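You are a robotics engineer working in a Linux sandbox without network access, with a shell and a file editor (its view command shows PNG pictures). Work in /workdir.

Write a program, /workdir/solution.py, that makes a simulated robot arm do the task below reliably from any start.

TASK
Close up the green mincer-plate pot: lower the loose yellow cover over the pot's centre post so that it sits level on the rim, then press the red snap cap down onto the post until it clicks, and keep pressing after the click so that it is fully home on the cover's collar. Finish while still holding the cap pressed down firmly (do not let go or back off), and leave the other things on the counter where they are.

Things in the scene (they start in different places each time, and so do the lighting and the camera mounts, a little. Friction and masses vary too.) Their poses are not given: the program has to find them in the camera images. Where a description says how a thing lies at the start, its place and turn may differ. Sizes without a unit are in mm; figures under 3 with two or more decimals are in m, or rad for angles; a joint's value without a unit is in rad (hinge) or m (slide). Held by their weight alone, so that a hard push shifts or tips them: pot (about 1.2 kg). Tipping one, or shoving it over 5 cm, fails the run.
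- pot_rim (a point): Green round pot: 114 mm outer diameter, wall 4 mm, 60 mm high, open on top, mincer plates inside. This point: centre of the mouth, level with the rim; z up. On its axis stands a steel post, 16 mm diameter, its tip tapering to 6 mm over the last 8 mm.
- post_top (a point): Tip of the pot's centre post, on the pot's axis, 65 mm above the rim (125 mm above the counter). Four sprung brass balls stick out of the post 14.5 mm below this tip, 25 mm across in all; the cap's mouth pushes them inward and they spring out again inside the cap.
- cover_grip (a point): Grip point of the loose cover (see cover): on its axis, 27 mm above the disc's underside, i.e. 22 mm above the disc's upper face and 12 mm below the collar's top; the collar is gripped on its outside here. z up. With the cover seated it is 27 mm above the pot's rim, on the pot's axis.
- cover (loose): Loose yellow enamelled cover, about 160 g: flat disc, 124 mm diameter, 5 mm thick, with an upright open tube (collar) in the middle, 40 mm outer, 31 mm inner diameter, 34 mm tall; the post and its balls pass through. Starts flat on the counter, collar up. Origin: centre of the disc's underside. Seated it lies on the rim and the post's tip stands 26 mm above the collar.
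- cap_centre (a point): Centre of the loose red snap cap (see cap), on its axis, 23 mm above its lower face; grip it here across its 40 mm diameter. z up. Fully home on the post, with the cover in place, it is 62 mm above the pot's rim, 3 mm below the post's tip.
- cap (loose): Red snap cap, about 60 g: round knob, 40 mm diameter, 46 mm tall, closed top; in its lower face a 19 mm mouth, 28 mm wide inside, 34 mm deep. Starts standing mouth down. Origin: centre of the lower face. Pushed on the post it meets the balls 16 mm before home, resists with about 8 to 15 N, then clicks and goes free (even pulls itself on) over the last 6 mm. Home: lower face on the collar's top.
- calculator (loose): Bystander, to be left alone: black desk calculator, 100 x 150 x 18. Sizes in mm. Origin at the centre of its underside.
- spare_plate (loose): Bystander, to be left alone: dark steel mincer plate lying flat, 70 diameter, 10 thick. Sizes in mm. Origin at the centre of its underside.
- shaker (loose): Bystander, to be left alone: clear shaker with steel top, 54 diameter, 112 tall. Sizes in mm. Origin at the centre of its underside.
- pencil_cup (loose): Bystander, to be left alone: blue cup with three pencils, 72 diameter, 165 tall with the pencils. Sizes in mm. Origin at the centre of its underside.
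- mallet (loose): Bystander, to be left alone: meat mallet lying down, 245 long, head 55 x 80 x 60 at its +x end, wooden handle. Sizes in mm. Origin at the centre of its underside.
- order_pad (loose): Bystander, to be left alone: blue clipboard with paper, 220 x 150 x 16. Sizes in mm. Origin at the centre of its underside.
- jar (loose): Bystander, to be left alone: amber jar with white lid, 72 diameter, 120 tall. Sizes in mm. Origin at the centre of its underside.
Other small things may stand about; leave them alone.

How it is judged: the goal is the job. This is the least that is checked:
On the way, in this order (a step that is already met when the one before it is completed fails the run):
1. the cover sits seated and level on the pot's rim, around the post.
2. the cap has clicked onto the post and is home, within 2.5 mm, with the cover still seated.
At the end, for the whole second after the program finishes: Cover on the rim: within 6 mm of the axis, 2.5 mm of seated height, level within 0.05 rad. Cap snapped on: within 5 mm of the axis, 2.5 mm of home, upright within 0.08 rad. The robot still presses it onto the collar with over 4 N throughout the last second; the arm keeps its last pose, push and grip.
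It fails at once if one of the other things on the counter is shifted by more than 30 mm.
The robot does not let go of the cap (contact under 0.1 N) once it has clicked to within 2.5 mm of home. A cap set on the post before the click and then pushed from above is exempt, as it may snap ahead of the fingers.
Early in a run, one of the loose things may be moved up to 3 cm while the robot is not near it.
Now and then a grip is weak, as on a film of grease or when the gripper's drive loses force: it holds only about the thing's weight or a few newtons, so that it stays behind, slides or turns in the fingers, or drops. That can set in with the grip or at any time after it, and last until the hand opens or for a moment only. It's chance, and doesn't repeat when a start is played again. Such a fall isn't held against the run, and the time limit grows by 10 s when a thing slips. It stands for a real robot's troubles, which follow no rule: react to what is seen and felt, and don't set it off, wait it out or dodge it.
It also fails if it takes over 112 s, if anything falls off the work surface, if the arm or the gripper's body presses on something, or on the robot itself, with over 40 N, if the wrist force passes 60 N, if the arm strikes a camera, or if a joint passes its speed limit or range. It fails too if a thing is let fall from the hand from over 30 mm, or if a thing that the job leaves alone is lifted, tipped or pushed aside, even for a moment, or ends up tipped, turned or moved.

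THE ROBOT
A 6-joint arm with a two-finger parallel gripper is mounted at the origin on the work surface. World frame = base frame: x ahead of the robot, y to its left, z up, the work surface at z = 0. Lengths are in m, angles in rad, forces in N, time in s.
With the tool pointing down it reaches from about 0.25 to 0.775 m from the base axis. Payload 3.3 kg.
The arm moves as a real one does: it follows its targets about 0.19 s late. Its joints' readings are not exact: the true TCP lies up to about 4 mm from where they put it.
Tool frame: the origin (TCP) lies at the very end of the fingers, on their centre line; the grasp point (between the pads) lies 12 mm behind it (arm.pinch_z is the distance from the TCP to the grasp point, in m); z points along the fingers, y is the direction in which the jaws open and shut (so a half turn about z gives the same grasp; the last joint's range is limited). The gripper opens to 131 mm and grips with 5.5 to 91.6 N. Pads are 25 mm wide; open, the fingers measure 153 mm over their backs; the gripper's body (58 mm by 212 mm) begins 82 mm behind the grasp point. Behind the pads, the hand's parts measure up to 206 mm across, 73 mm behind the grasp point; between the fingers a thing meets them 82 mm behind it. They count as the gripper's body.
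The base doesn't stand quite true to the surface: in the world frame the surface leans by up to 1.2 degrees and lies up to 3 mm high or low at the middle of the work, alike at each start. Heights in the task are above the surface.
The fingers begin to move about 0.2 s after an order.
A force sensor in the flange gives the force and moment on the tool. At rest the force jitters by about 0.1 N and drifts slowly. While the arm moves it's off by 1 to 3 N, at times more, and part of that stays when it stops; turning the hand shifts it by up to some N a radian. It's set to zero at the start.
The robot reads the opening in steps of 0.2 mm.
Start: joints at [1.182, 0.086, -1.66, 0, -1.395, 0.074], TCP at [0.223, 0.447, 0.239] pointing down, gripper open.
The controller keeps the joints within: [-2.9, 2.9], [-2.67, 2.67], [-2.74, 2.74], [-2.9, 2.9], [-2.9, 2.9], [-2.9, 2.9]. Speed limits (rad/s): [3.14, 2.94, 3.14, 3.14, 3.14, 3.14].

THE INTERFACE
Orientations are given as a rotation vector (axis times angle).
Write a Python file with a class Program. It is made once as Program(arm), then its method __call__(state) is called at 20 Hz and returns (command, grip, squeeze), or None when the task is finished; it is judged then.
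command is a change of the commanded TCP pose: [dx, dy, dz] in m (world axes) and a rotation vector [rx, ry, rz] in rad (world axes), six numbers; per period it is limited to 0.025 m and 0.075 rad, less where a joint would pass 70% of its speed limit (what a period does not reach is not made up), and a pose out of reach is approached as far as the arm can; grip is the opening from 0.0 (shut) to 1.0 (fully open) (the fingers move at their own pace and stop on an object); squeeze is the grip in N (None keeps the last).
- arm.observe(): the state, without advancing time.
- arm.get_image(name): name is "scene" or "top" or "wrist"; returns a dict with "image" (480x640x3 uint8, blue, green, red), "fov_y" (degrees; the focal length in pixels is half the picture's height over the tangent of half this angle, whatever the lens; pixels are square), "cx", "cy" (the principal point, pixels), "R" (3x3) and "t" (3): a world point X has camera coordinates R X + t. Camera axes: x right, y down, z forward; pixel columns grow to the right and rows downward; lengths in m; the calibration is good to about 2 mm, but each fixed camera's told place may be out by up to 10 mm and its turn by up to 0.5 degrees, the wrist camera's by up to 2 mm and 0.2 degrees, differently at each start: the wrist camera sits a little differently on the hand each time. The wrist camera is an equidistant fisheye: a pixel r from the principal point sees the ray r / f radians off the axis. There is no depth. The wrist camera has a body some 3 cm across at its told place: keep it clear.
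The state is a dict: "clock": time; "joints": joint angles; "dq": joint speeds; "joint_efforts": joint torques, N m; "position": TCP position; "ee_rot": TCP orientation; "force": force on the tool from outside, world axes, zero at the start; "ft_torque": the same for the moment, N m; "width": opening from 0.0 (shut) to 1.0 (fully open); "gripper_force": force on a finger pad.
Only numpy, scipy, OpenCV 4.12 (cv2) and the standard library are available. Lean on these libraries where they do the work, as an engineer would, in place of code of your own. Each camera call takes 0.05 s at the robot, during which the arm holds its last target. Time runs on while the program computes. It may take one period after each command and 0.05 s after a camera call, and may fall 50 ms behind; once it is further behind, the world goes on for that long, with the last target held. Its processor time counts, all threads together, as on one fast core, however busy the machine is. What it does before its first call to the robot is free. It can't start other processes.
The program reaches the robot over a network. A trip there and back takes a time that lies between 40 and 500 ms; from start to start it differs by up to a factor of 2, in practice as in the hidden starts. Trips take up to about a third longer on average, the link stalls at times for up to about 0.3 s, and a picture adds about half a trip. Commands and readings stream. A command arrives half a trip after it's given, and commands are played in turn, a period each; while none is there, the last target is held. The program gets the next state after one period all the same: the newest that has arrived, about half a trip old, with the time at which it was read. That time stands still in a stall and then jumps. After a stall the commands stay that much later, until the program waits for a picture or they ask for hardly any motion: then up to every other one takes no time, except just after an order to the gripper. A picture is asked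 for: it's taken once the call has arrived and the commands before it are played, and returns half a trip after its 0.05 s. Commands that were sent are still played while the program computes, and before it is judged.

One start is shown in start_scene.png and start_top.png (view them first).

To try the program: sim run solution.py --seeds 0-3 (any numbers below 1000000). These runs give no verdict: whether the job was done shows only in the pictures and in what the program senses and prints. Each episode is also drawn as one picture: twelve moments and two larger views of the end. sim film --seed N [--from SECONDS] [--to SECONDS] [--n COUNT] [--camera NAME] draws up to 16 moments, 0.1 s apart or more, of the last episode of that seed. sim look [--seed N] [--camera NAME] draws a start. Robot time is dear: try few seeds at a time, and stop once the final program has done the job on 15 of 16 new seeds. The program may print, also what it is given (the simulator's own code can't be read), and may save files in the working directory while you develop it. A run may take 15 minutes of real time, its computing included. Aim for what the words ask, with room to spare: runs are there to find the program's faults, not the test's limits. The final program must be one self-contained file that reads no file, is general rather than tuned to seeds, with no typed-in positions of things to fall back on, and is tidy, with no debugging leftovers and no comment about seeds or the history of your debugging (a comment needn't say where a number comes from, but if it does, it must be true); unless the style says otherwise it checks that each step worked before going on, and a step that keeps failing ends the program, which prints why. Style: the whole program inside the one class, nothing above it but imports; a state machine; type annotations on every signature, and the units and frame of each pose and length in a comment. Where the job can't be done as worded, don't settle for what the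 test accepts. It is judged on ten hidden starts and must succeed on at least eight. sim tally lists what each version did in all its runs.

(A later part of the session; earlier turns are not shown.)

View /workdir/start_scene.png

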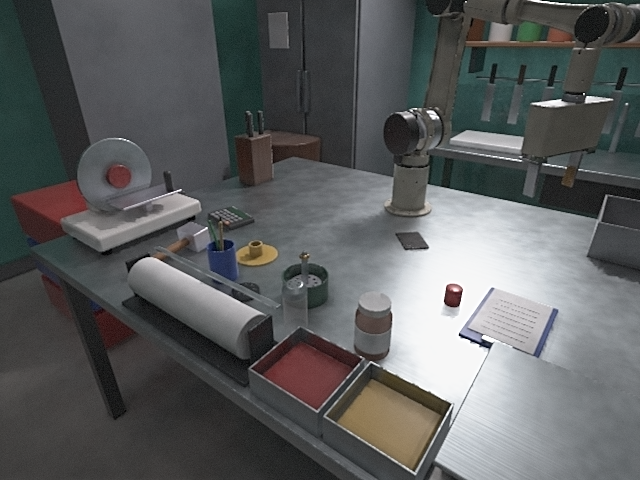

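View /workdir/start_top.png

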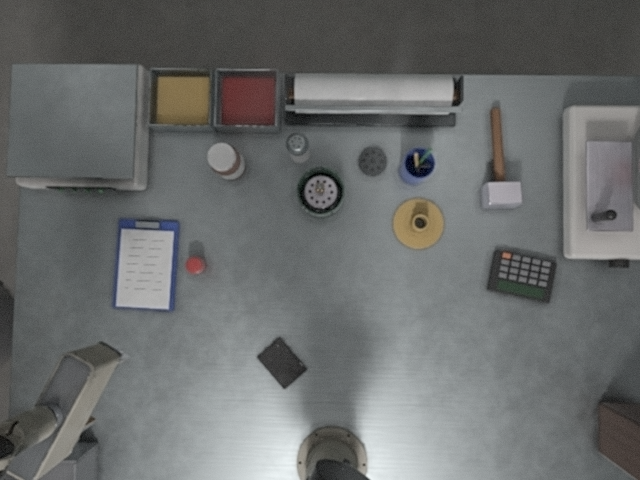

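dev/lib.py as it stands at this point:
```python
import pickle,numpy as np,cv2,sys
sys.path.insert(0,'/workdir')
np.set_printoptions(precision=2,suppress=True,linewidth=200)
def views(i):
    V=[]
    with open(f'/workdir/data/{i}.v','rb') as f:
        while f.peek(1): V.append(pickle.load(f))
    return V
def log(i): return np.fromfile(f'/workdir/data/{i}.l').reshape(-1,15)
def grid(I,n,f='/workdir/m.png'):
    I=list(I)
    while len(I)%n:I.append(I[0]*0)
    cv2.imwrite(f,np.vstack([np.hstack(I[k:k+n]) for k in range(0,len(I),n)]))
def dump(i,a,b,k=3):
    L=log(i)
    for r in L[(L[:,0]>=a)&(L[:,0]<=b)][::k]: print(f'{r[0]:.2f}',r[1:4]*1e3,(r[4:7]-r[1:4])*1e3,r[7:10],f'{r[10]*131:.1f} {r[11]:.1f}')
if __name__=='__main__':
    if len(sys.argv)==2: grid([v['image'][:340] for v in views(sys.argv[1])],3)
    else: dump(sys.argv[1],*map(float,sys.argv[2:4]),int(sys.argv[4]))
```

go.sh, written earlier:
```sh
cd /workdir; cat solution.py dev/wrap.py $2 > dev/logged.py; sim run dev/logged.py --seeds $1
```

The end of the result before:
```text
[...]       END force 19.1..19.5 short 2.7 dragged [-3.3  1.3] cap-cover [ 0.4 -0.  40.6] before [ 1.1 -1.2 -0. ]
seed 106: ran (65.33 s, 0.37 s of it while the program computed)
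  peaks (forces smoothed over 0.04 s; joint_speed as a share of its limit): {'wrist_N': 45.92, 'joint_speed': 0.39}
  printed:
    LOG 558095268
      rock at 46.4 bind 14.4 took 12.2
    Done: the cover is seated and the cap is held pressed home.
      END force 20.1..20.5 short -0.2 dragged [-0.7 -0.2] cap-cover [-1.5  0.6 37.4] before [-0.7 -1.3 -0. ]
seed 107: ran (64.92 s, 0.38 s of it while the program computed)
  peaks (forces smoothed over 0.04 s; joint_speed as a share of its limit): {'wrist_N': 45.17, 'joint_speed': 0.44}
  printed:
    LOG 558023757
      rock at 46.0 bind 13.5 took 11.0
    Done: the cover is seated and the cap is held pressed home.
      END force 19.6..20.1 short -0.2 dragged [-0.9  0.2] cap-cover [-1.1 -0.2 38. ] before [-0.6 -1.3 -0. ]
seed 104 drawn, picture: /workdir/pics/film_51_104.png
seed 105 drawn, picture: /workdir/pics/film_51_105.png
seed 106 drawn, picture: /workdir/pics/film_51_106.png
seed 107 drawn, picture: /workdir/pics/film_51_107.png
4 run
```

```bash
cd /workdir && cat > dev/endtop.py <<'E'

_B2 = Program
class Program(_B2):
    def run(self):
        yield from super().run()
        self.picture("top")
E
bash dev/go.sh 108-111 dev/endtop.py | grep -v -e ' fit ' -e ' held \[' -e stance -e post-pot
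```

```text
seed 108: ran (64.71 s, 0.39 s of it while the program computed)
  peaks (forces smoothed over 0.04 s; joint_speed as a share of its limit): {'wrist_N': 45.01, 'joint_speed': 0.43}
  printed:
    LOG 635035557
      rock at 46.7 bind 15.3 took 11.1
    Done: the cover is seated and the cap is held pressed home.
      END force 21.2..21.6 short 0.7 dragged [-0.1  0.2] cap-cover [-0.4  2.2 38.9] before [ 0.3  0.2 -0. ]
seed 109: ran (66.27 s, 0.38 s of it while the program computed)
  peaks (forces smoothed over 0.04 s; joint_speed as a share of its limit): {'wrist_N': 48.02, 'joint_speed': 0.43}
  printed:
    LOG 635013609
      rock at 44.6 bind 14.2 took 12.8
    Done: the cover is seated and the cap is held pressed home.
      END force 15.9..16.3 short -0.6 dragged [-0.1 -0.7] cap-cover [-1.  -1.3 37.7] before [-0.5 -0.7 -0. ]
seed 110: ran (74.23 s, 0.39 s of it while the program computed)
  peaks (forces smoothed over 0.04 s; joint_speed as a share of its limit): {'wrist_N': 44.7, 'joint_speed': 0.43}
  printed:
    LOG 635080646
    35.0 s: the cap was not gripped securely.
      rock at 56.3 bind 14.8 took 11.1
    Done: the cover is seated and the cap is held pressed home.
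      END force 18.7..19.2 short 0.2 dragged [-1.3 -0.2] cap-cover [-0.7  0.5 38.4] before [-0.1 -0.9 -0. ]
seed 111: ran (68.43 s, 0.38 s of it while the program computed)
  peaks (forces smoothed over 0.04 s; joint_speed as a share of its limit): {'wrist_N': 43.97, 'joint_speed': 0.44}
  printed:
    LOG 635034148
      rock at 48.6 bind 14.3 took 11.6
    Done: the cover is seated and the cap is held pressed home.
      END force 16.5..20.6 short -0.4 dragged [ 0.1 -0.2] cap-cover [-1.2 -1.1 38.1] before [-0.7 -1.1 -0. ]
seed 108 drawn, picture: /workdir/pics/film_55_108.png
seed 109 drawn, picture: /workdir/pics/film_55_109.png
seed 110 drawn, picture: /workdir/pics/film_55_110.png
seed 111 drawn, picture: /workdir/pics/film_55_111.png
4 run
```

```bash
cd /workdir && python3 - <<'E'
import pickle,cv2,numpy as np
rows=[]
for i in (635035557,635013609,635080646,635034148):
    V=[]
    with open(f"data/{i}.v","rb") as f:
        while True:
            try: V.append(pickle.load(f))
            except EOFError: break
    a,b=V[0]["image"],V[-1]["image"]
    d=np.clip(cv2.absdiff(cv2.blur(a,(2,2)),cv2.blur(b,(2,2))).astype(int)*4,0,255).astype(np.uint8)
    rows.append(np.hstack([a,b,d])[110:440])
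cv2.imwrite("m.png",np.vstack(rows))
E
python3 dev/lib.py 635080646 31 36 0.5;python3 dev/lib.py 418854985 31 36 0.5
```

View /workdir/m.png

```bash
cd /workdir && sim run solution.py --seeds 112-115
```

```text
Traceback (most recent call last):
  File "/workdir/dev/lib.py", line 19, in <module>
    else: dump(sys.argv[1],*map(float,sys.argv[2:4]),int(sys.argv[4]))
                                                     ~~~^^^^^^^^^^^^^
ValueError: invalid literal for int() with base 10: '0.5'
Traceback (most recent call last):
  File "/workdir/dev/lib.py", line 19, in <module>
    else: dump(sys.argv[1],*map(float,sys.argv[2:4]),int(sys.argv[4]))
                                                     ~~~^^^^^^^^^^^^^
ValueError: invalid literal for int() with base 10: '0.5'
```

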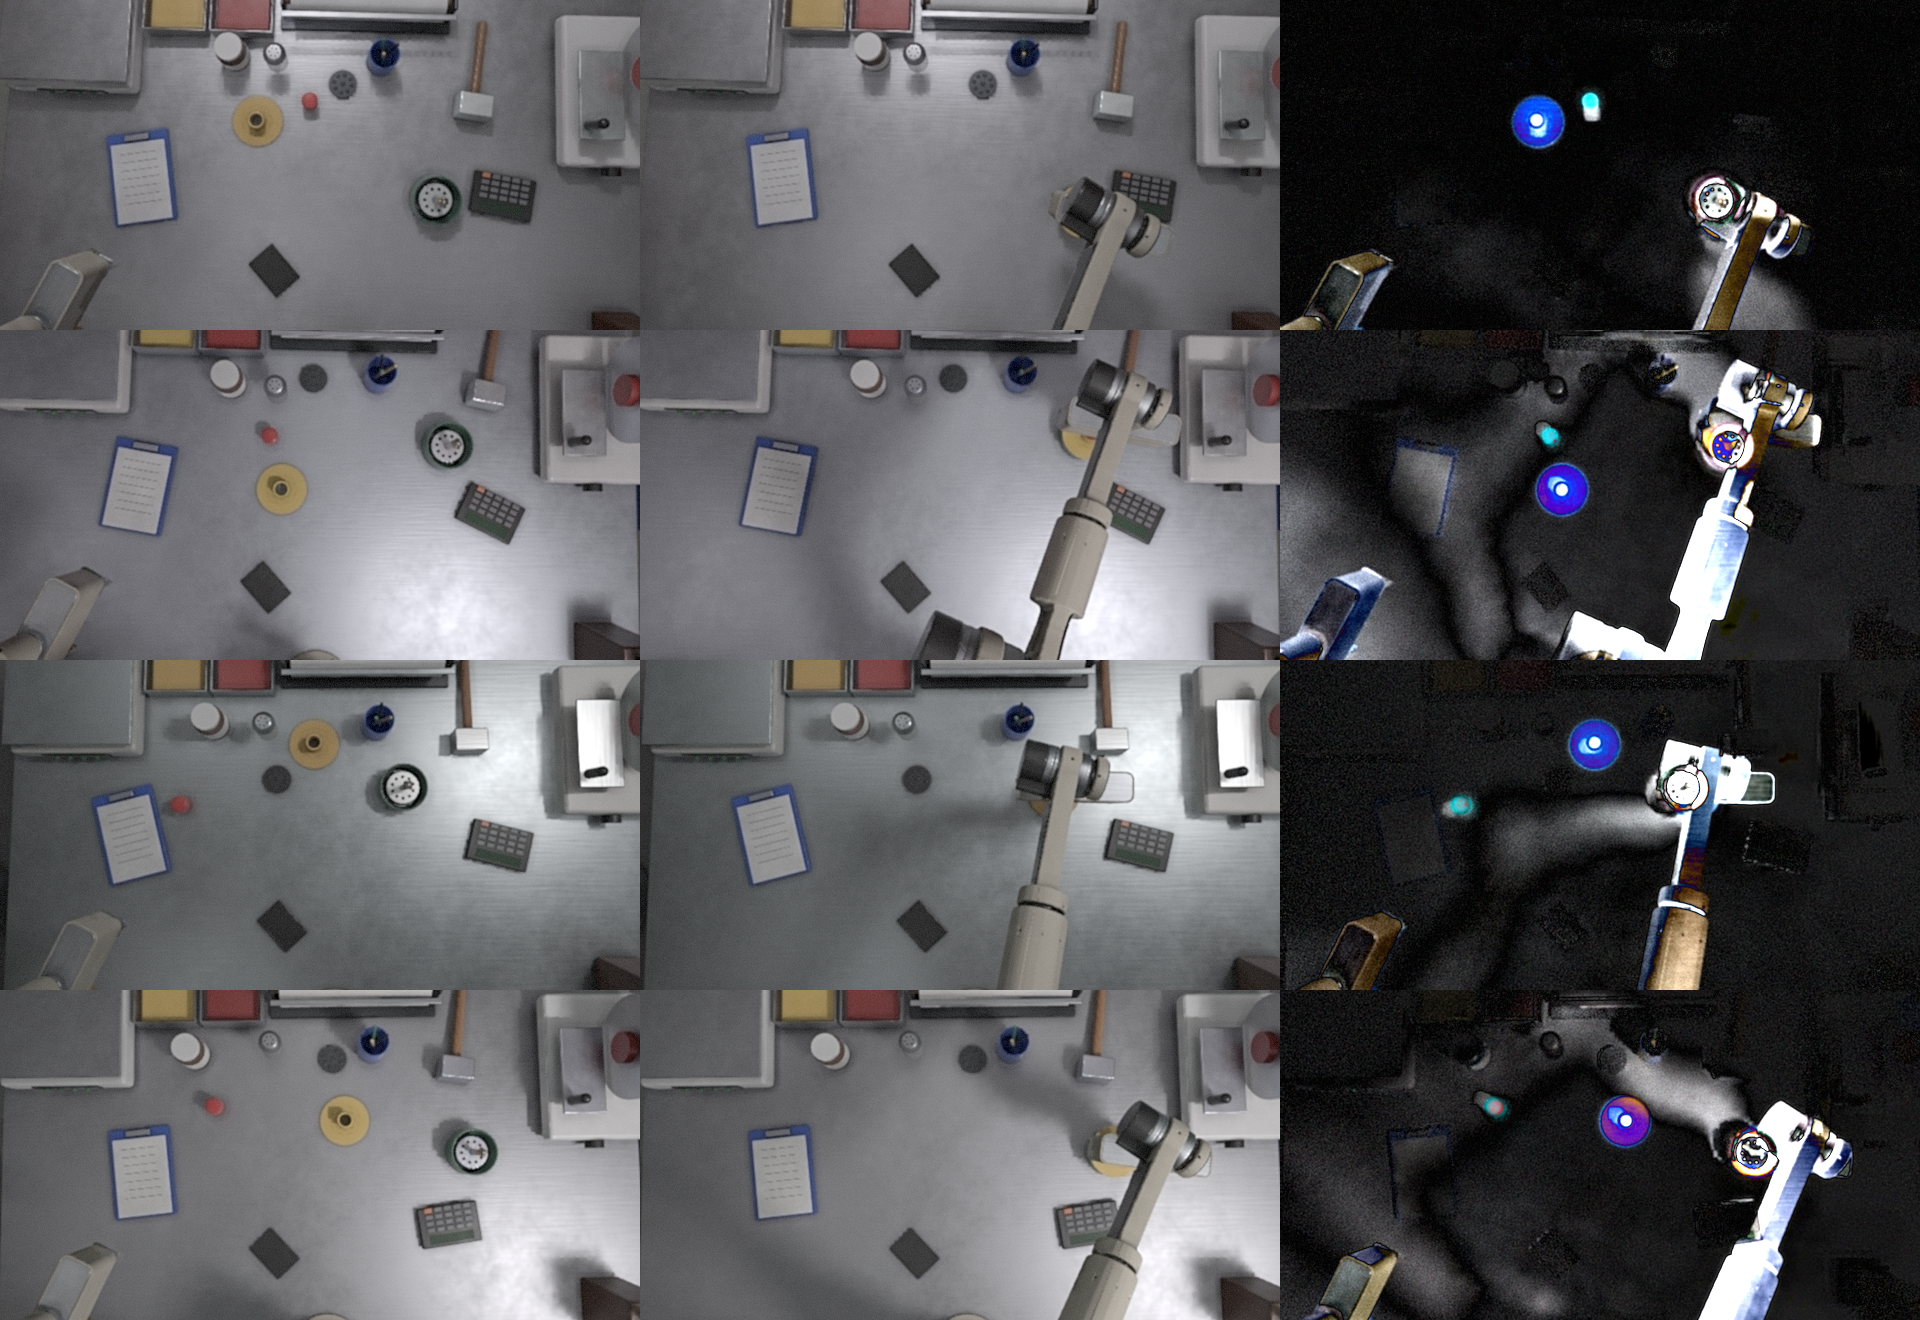

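```text
seed 112: ran (79.95 s, 0.36 s of it while the program computed)
  peaks (forces smoothed over 0.04 s; joint_speed as a share of its limit): {'wrist_N': 48.09, 'joint_speed': 0.42}
  printed:
    34.5 s: the cap was not gripped securely.
    53.8 s: the cap is held too poorly to be pressed.
    Done: the cover is seated and the cap is held pressed home.
seed 113: ran (60.35 s, 0.37 s of it while the program computed)
  peaks (forces smoothed over 0.04 s; joint_speed as a share of its limit): {'wrist_N': 47.67, 'joint_speed': 0.43}
  printed:
    Done: the cover is seated and the cap is held pressed home.
seed 114: ran (75.67 s, 0.36 s of it while the program computed)
  peaks (forces smoothed over 0.04 s; joint_speed as a share of its limit): {'wrist_N': 49.26, 'joint_speed': 0.43}
  printed:
    11.2 s: the cover was not gripped securely.
    Done: the cover is seated and the cap is held pressed home.
seed 115: ran (78.93 s, 0.37 s of it while the program computed)
  peaks (forces smoothed over 0.04 s; joint_speed as a share of its limit): {'wrist_N': 47.89, 'joint_speed': 0.43}
  printed:
    33.4 s: the cap was not gripped securely.
    44.6 s: the cap was not gripped securely.
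    Done: the cover is seated and the cap is held pressed home.
seed 112 drawn, picture: /workdir/pics/film_59_112.png
seed 113 drawn, picture: /workdir/pics/film_59_113.png
seed 114 drawn, picture: /workdir/pics/film_59_114.png
seed 115 drawn, picture: /workdir/pics/film_59_115.png
4 run
```

View /workdir/pics/film_59_112.png

```bash
cd /workdir && python3 dev/lib.py 635080646 31.5 35.5 8; echo; python3 dev/lib.py 418854985 31.5 35.5 8; python3 - <<'E'
import cv2,glob,numpy as np
T=[]
for s in range(100,116):
    im=cv2.imread(sorted(glob.glob(f"pics/film_*_{s}.png"))[-1])
    t=cv2.resize(im[675+160:675+285,230:400],None,fx=2.4,fy=2.4,interpolation=cv2.INTER_CUBIC)
    cv2.putText(t,str(s),(5,22),0,.8,(0,255,255),2);T.append(t)
cv2.imwrite("m2.png",np.vstack([np.hstack(T[i:i+4]) for i in range(0,16,4)]))
E
sim tally | tail -25; md5sum solution.py; awk 'length>100' solution.py | wc -l; grep -n -i -E 'seed|debug|open\(|todo' solution.py; python3 -m pyflakes solution.py 2>&1 | head
```

View /workdir/m2.png

View /workdir/pics/film_59_115.png

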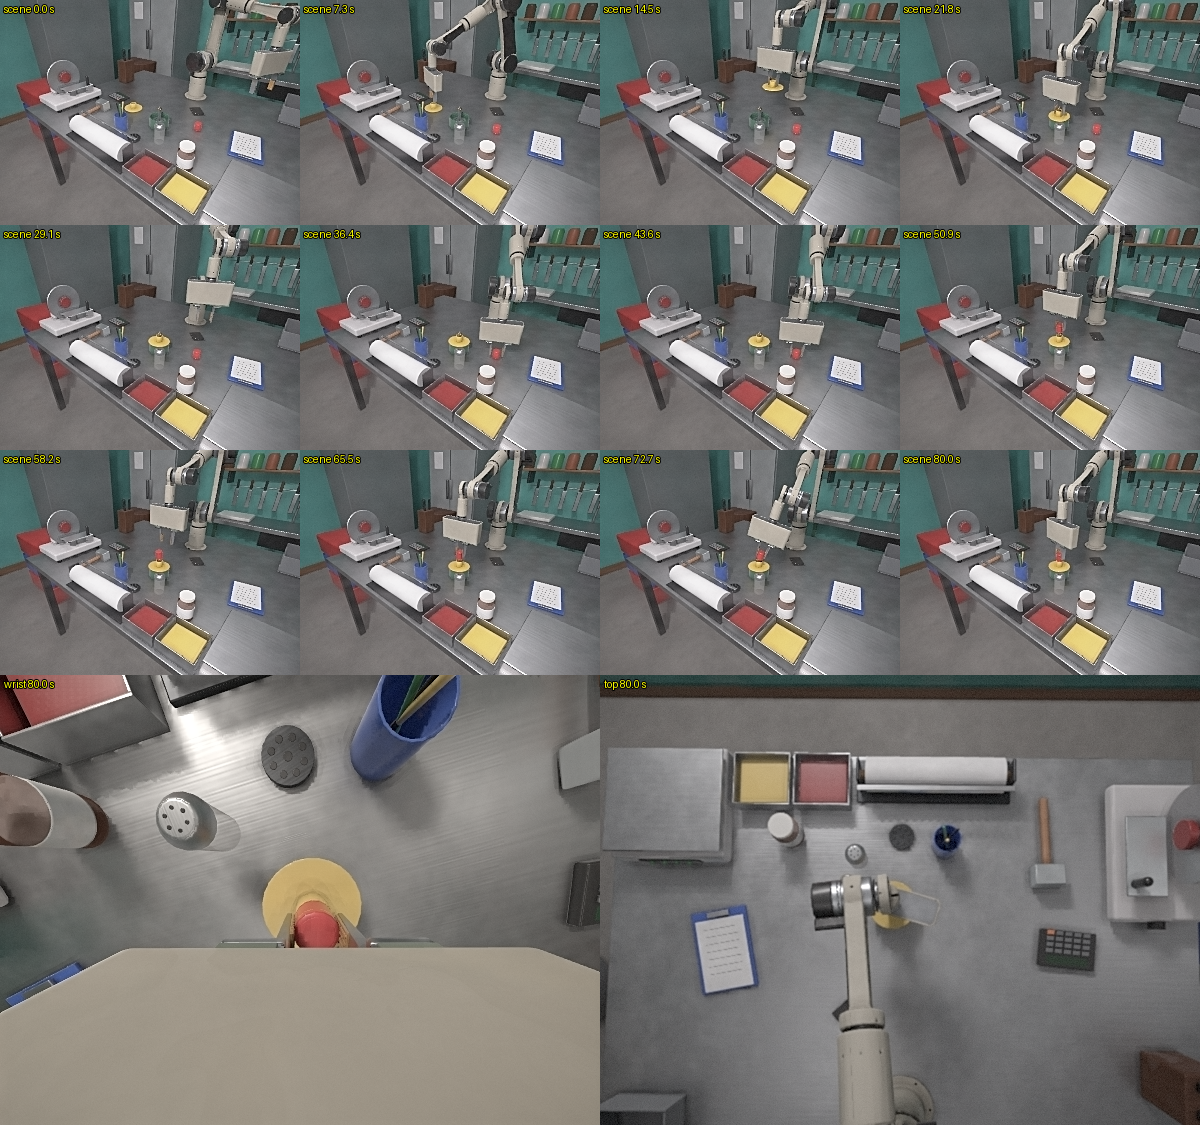

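```text
31.79 [526.1  367.43  67.15] [-0.27 -0.09 -3.17] [-2.11 -1.54 -0.54] 60.0 0.0
32.16 [526.41 367.66  62.87] [ -1.97   0.68 -37.29] [-1.77 -1.14  0.83] 60.0 0.0
32.58 [525.17 366.67  26.32] [-0.95  1.83 -6.65] [-2.09 -1.18 -0.95] 60.0 0.0
32.99 [524.8  368.54  20.68] [-0.57 -0.04 -1.01] [-2.92 -1.1   0.7 ] 60.0 0.0
33.37 [524.42 368.69  20.11] [-0.2  -0.18 -0.44] [-2.4  -1.35  0.91] 60.0 0.0
33.79 [524.43 368.7   20.11] [-0.2  -0.2  -0.44] [-2.24 -1.43  1.9 ] 38.8 70.0
34.17 [524.36 368.64  20.05] [-0.13 -0.14 -0.38] [-1.97 -1.5   2.02] 38.8 22.4
34.57 [524.36 368.62  20.05] [-0.14 -0.12 -0.38] [-1.83 -1.64  1.96] 38.8 22.4
34.99 [524.35 368.63  20.05] [-0.13 -0.12 -0.37] [-2.03 -1.69  2.22] 38.8 22.4
35.38 [524.35 368.62  20.03] [ 0.64 -1.21 -0.36] [-2.09 -1.47  0.9 ] 39.0 7.0

31.53 [491.42 122.23  63.55] [-0.59 -0.45 -1.24] [0.73 0.6  0.15] 60.0 0.0
32.27 [490.94 122.07  62.74] [ -0.61  -0.17 -21.1 ] [ 0.23 -0.18  0.04] 60.0 0.0
32.68 [490.5  122.09  42.48] [ -0.83  -0.04 -27.17] [-0.32  0.44 -0.08] 60.0 0.0
33.08 [489.42 122.18  16.58] [ 0.25 -0.13 -1.27] [ 0.    0.48 -0.46] 60.0 0.0
33.44 [489.99 122.37  16.11] [-0.32 -0.33 -0.8 ] [-0.17  0.28  0.11] 60.0 0.0
33.88 [489.78 122.31  15.74] [-0.11 -0.26 -0.43] [-0.18  0.12 -0.04] 60.0 0.0
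34.27 [489.8  122.3   15.75] [-0.13 -0.25 -0.44] [-0.09 -0.36 -0.32] 39.0 8.3
34.67 [489.77 122.29  15.73] [-0.11 -0.24 -0.42] [ 0.08 -0.35 -0.41] 39.0 7.2
35.08 [489.82 122.19  15.75] [-0.15 -0.14 -0.44] [-0.08 -0.07 -0.97] 39.0 7.2
35.49 [489.83 122.18  15.75] [-0.17 -0.13 -0.45] [-0.02 -0.19 -0.93] 39.0 7.0
versions 1-15: 28 runs
version 16, dev/logged.py: 1 runs, on seeds 8; peak wrist force 39 N, highest fall 0 mm, largest shift of a thing to be left alone 0 mm
version 17, dev/logged.py: 4 runs, on seeds 13-16; peak wrist force 43 N, highest fall 0 mm, largest shift of a thing to be left alone 0 mm
version 18, dev/logged.py: 4 runs, on seeds 13-16; peak wrist force 49 N, highest fall 0 mm, largest shift of a thing to be left alone 0 mm
version 19, dev/logged.py: 1 runs, on seeds 17; peak wrist force 48 N, highest fall 5 mm, largest shift of a thing to be left alone 0 mm
version 20, dev/logged.py: 1 runs, on seeds 18; peak wrist force 15 N, highest fall 0 mm, largest shift of a thing to be left alone 0 mm
version 21, dev/logged.py: 1 runs, on seeds 19; peak wrist force 45 N, highest fall 0 mm, largest shift of a thing to be left alone 0 mm
version 22, dev/logged.py: 1 runs, on seeds 17; peak wrist force 47 N, highest fall 0 mm, largest shift of a thing to be left alone 0 mm
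version 23, dev/logged.py: 1 runs, on seeds 18; peak wrist force 42 N, highest fall 0 mm, largest shift of a thing to be left alone 0 mm
version 24, dev/logged.py: 1 runs, on seeds 20; peak wrist force 44 N, highest fall 7 mm, largest shift of a thing to be left alone 0 mm
version 25, dev/logged.py: 8 runs, on seeds 100-107; peak wrist force 49 N, highest fall 0 mm, largest shift of a thing to be left alone 0 mm
version 26, dev/logged.py: 4 runs, on seeds 108-111; peak wrist force 48 N, highest fall 0 mm, largest shift of a thing to be left alone 0 mm
version 27, solution.py as it stands: 4 runs, on seeds 112-115; peak wrist force 49 N, highest fall 1 mm, largest shift of a thing to be left alone 0 mm
436aa462a6fd62fd664af10a7b33bede  solution.py
0
```

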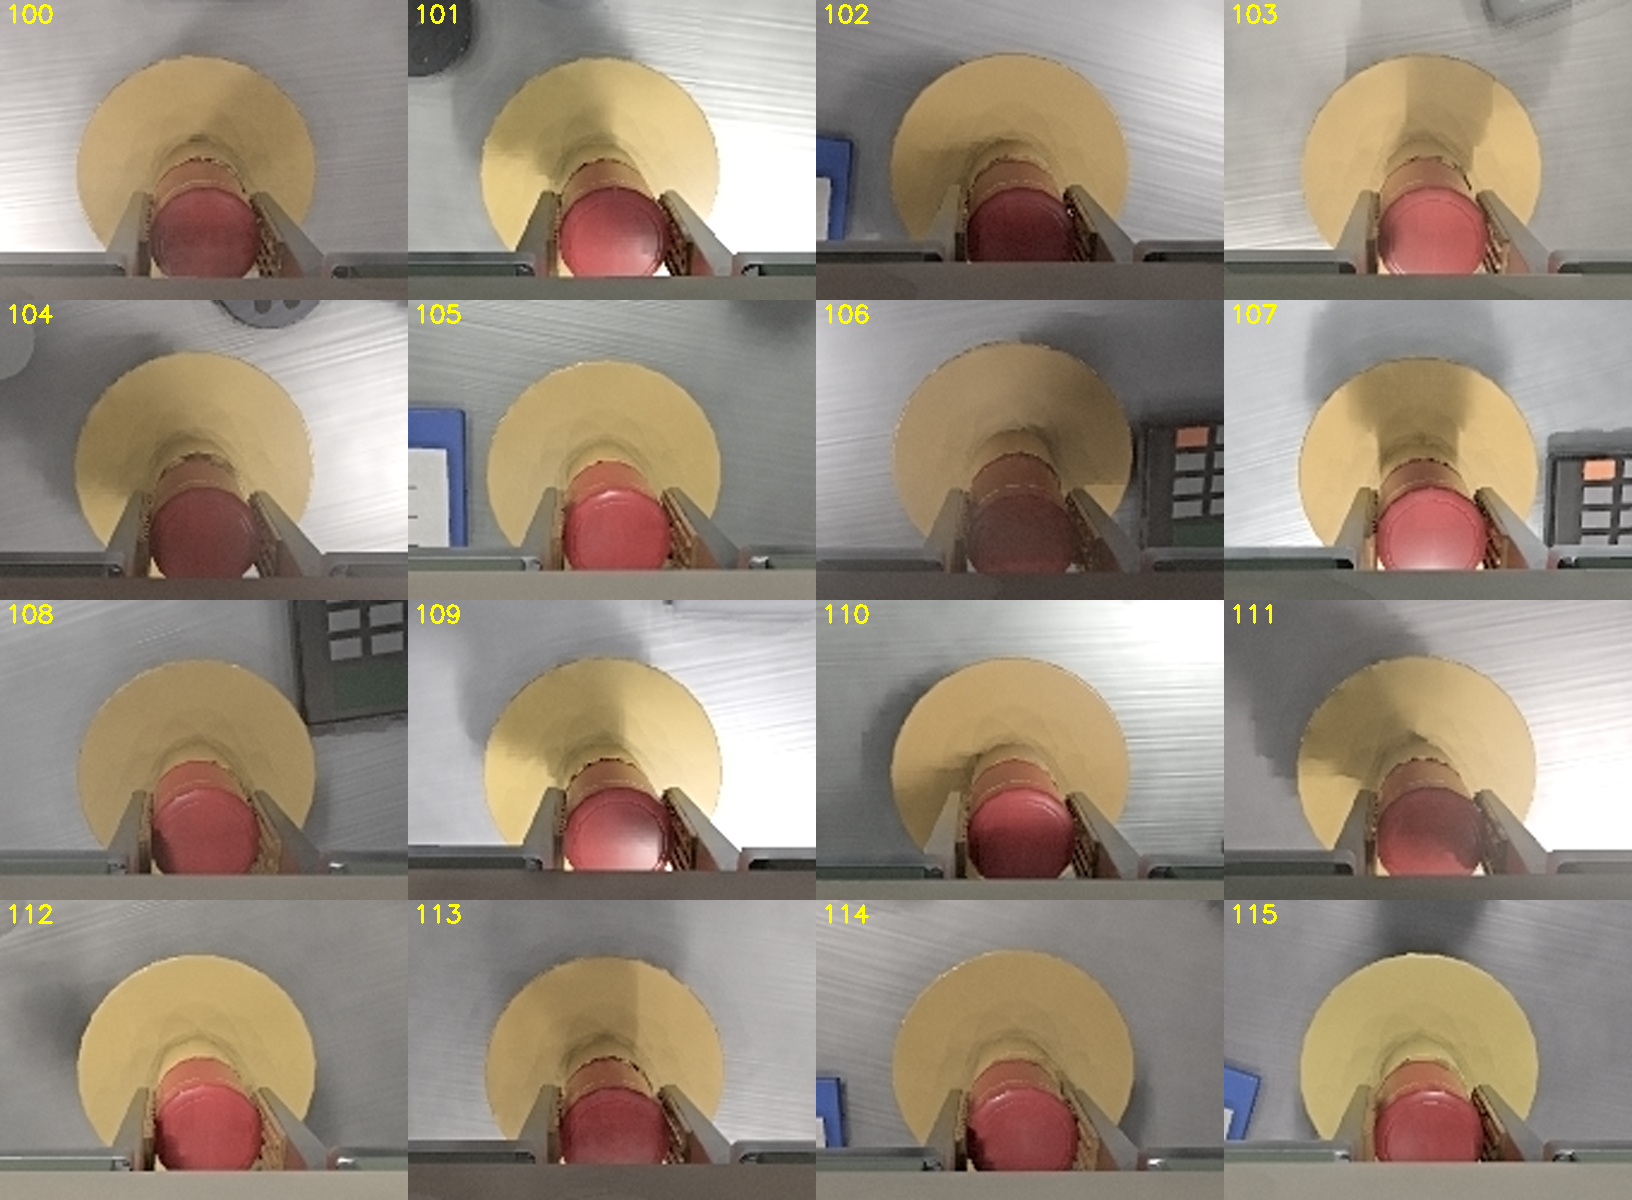

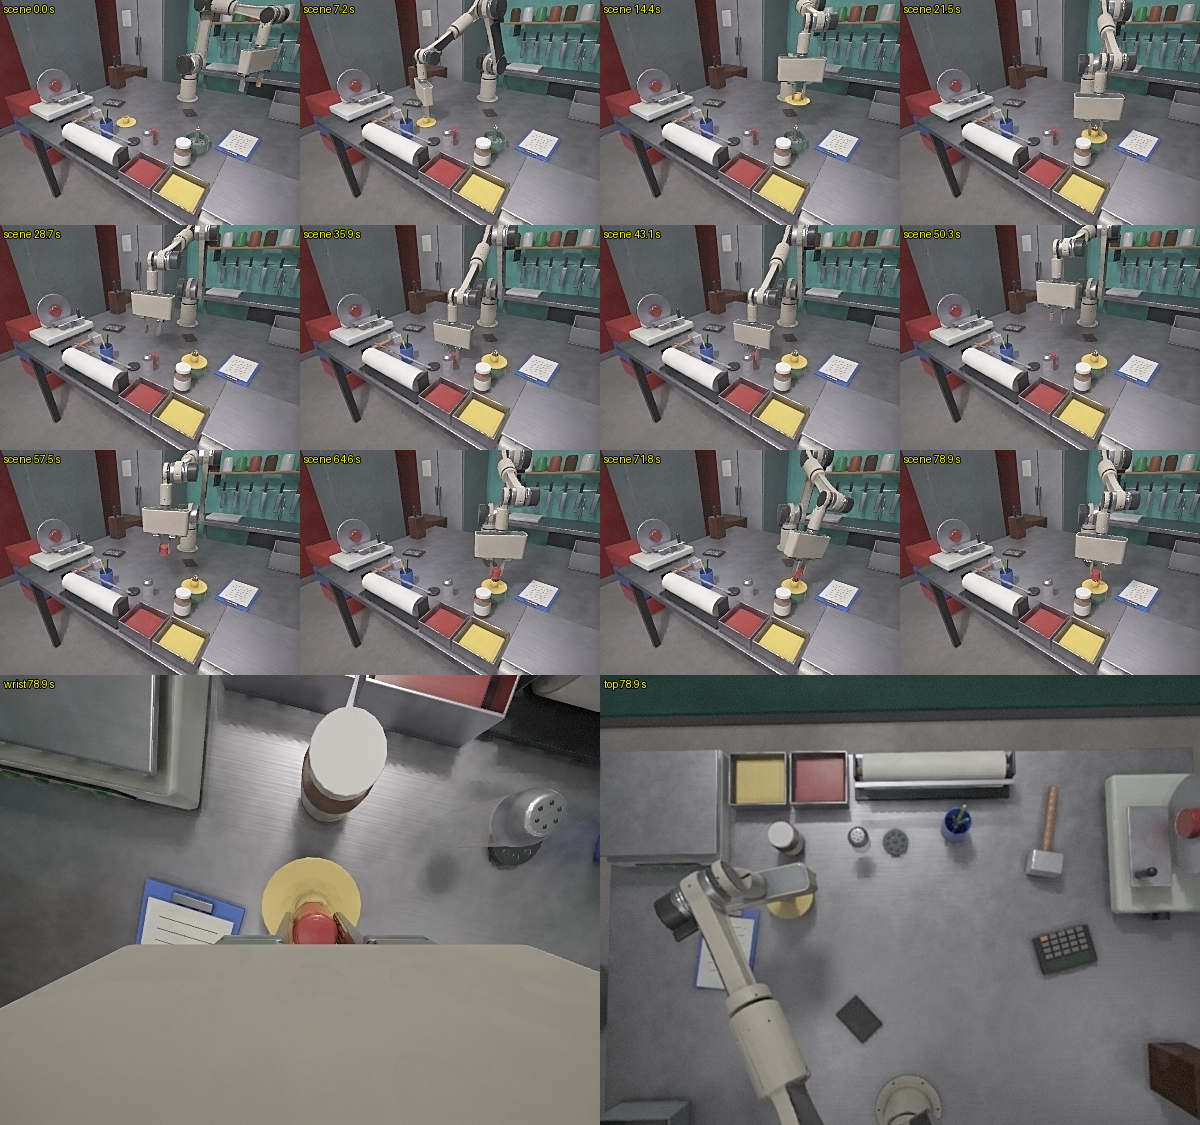

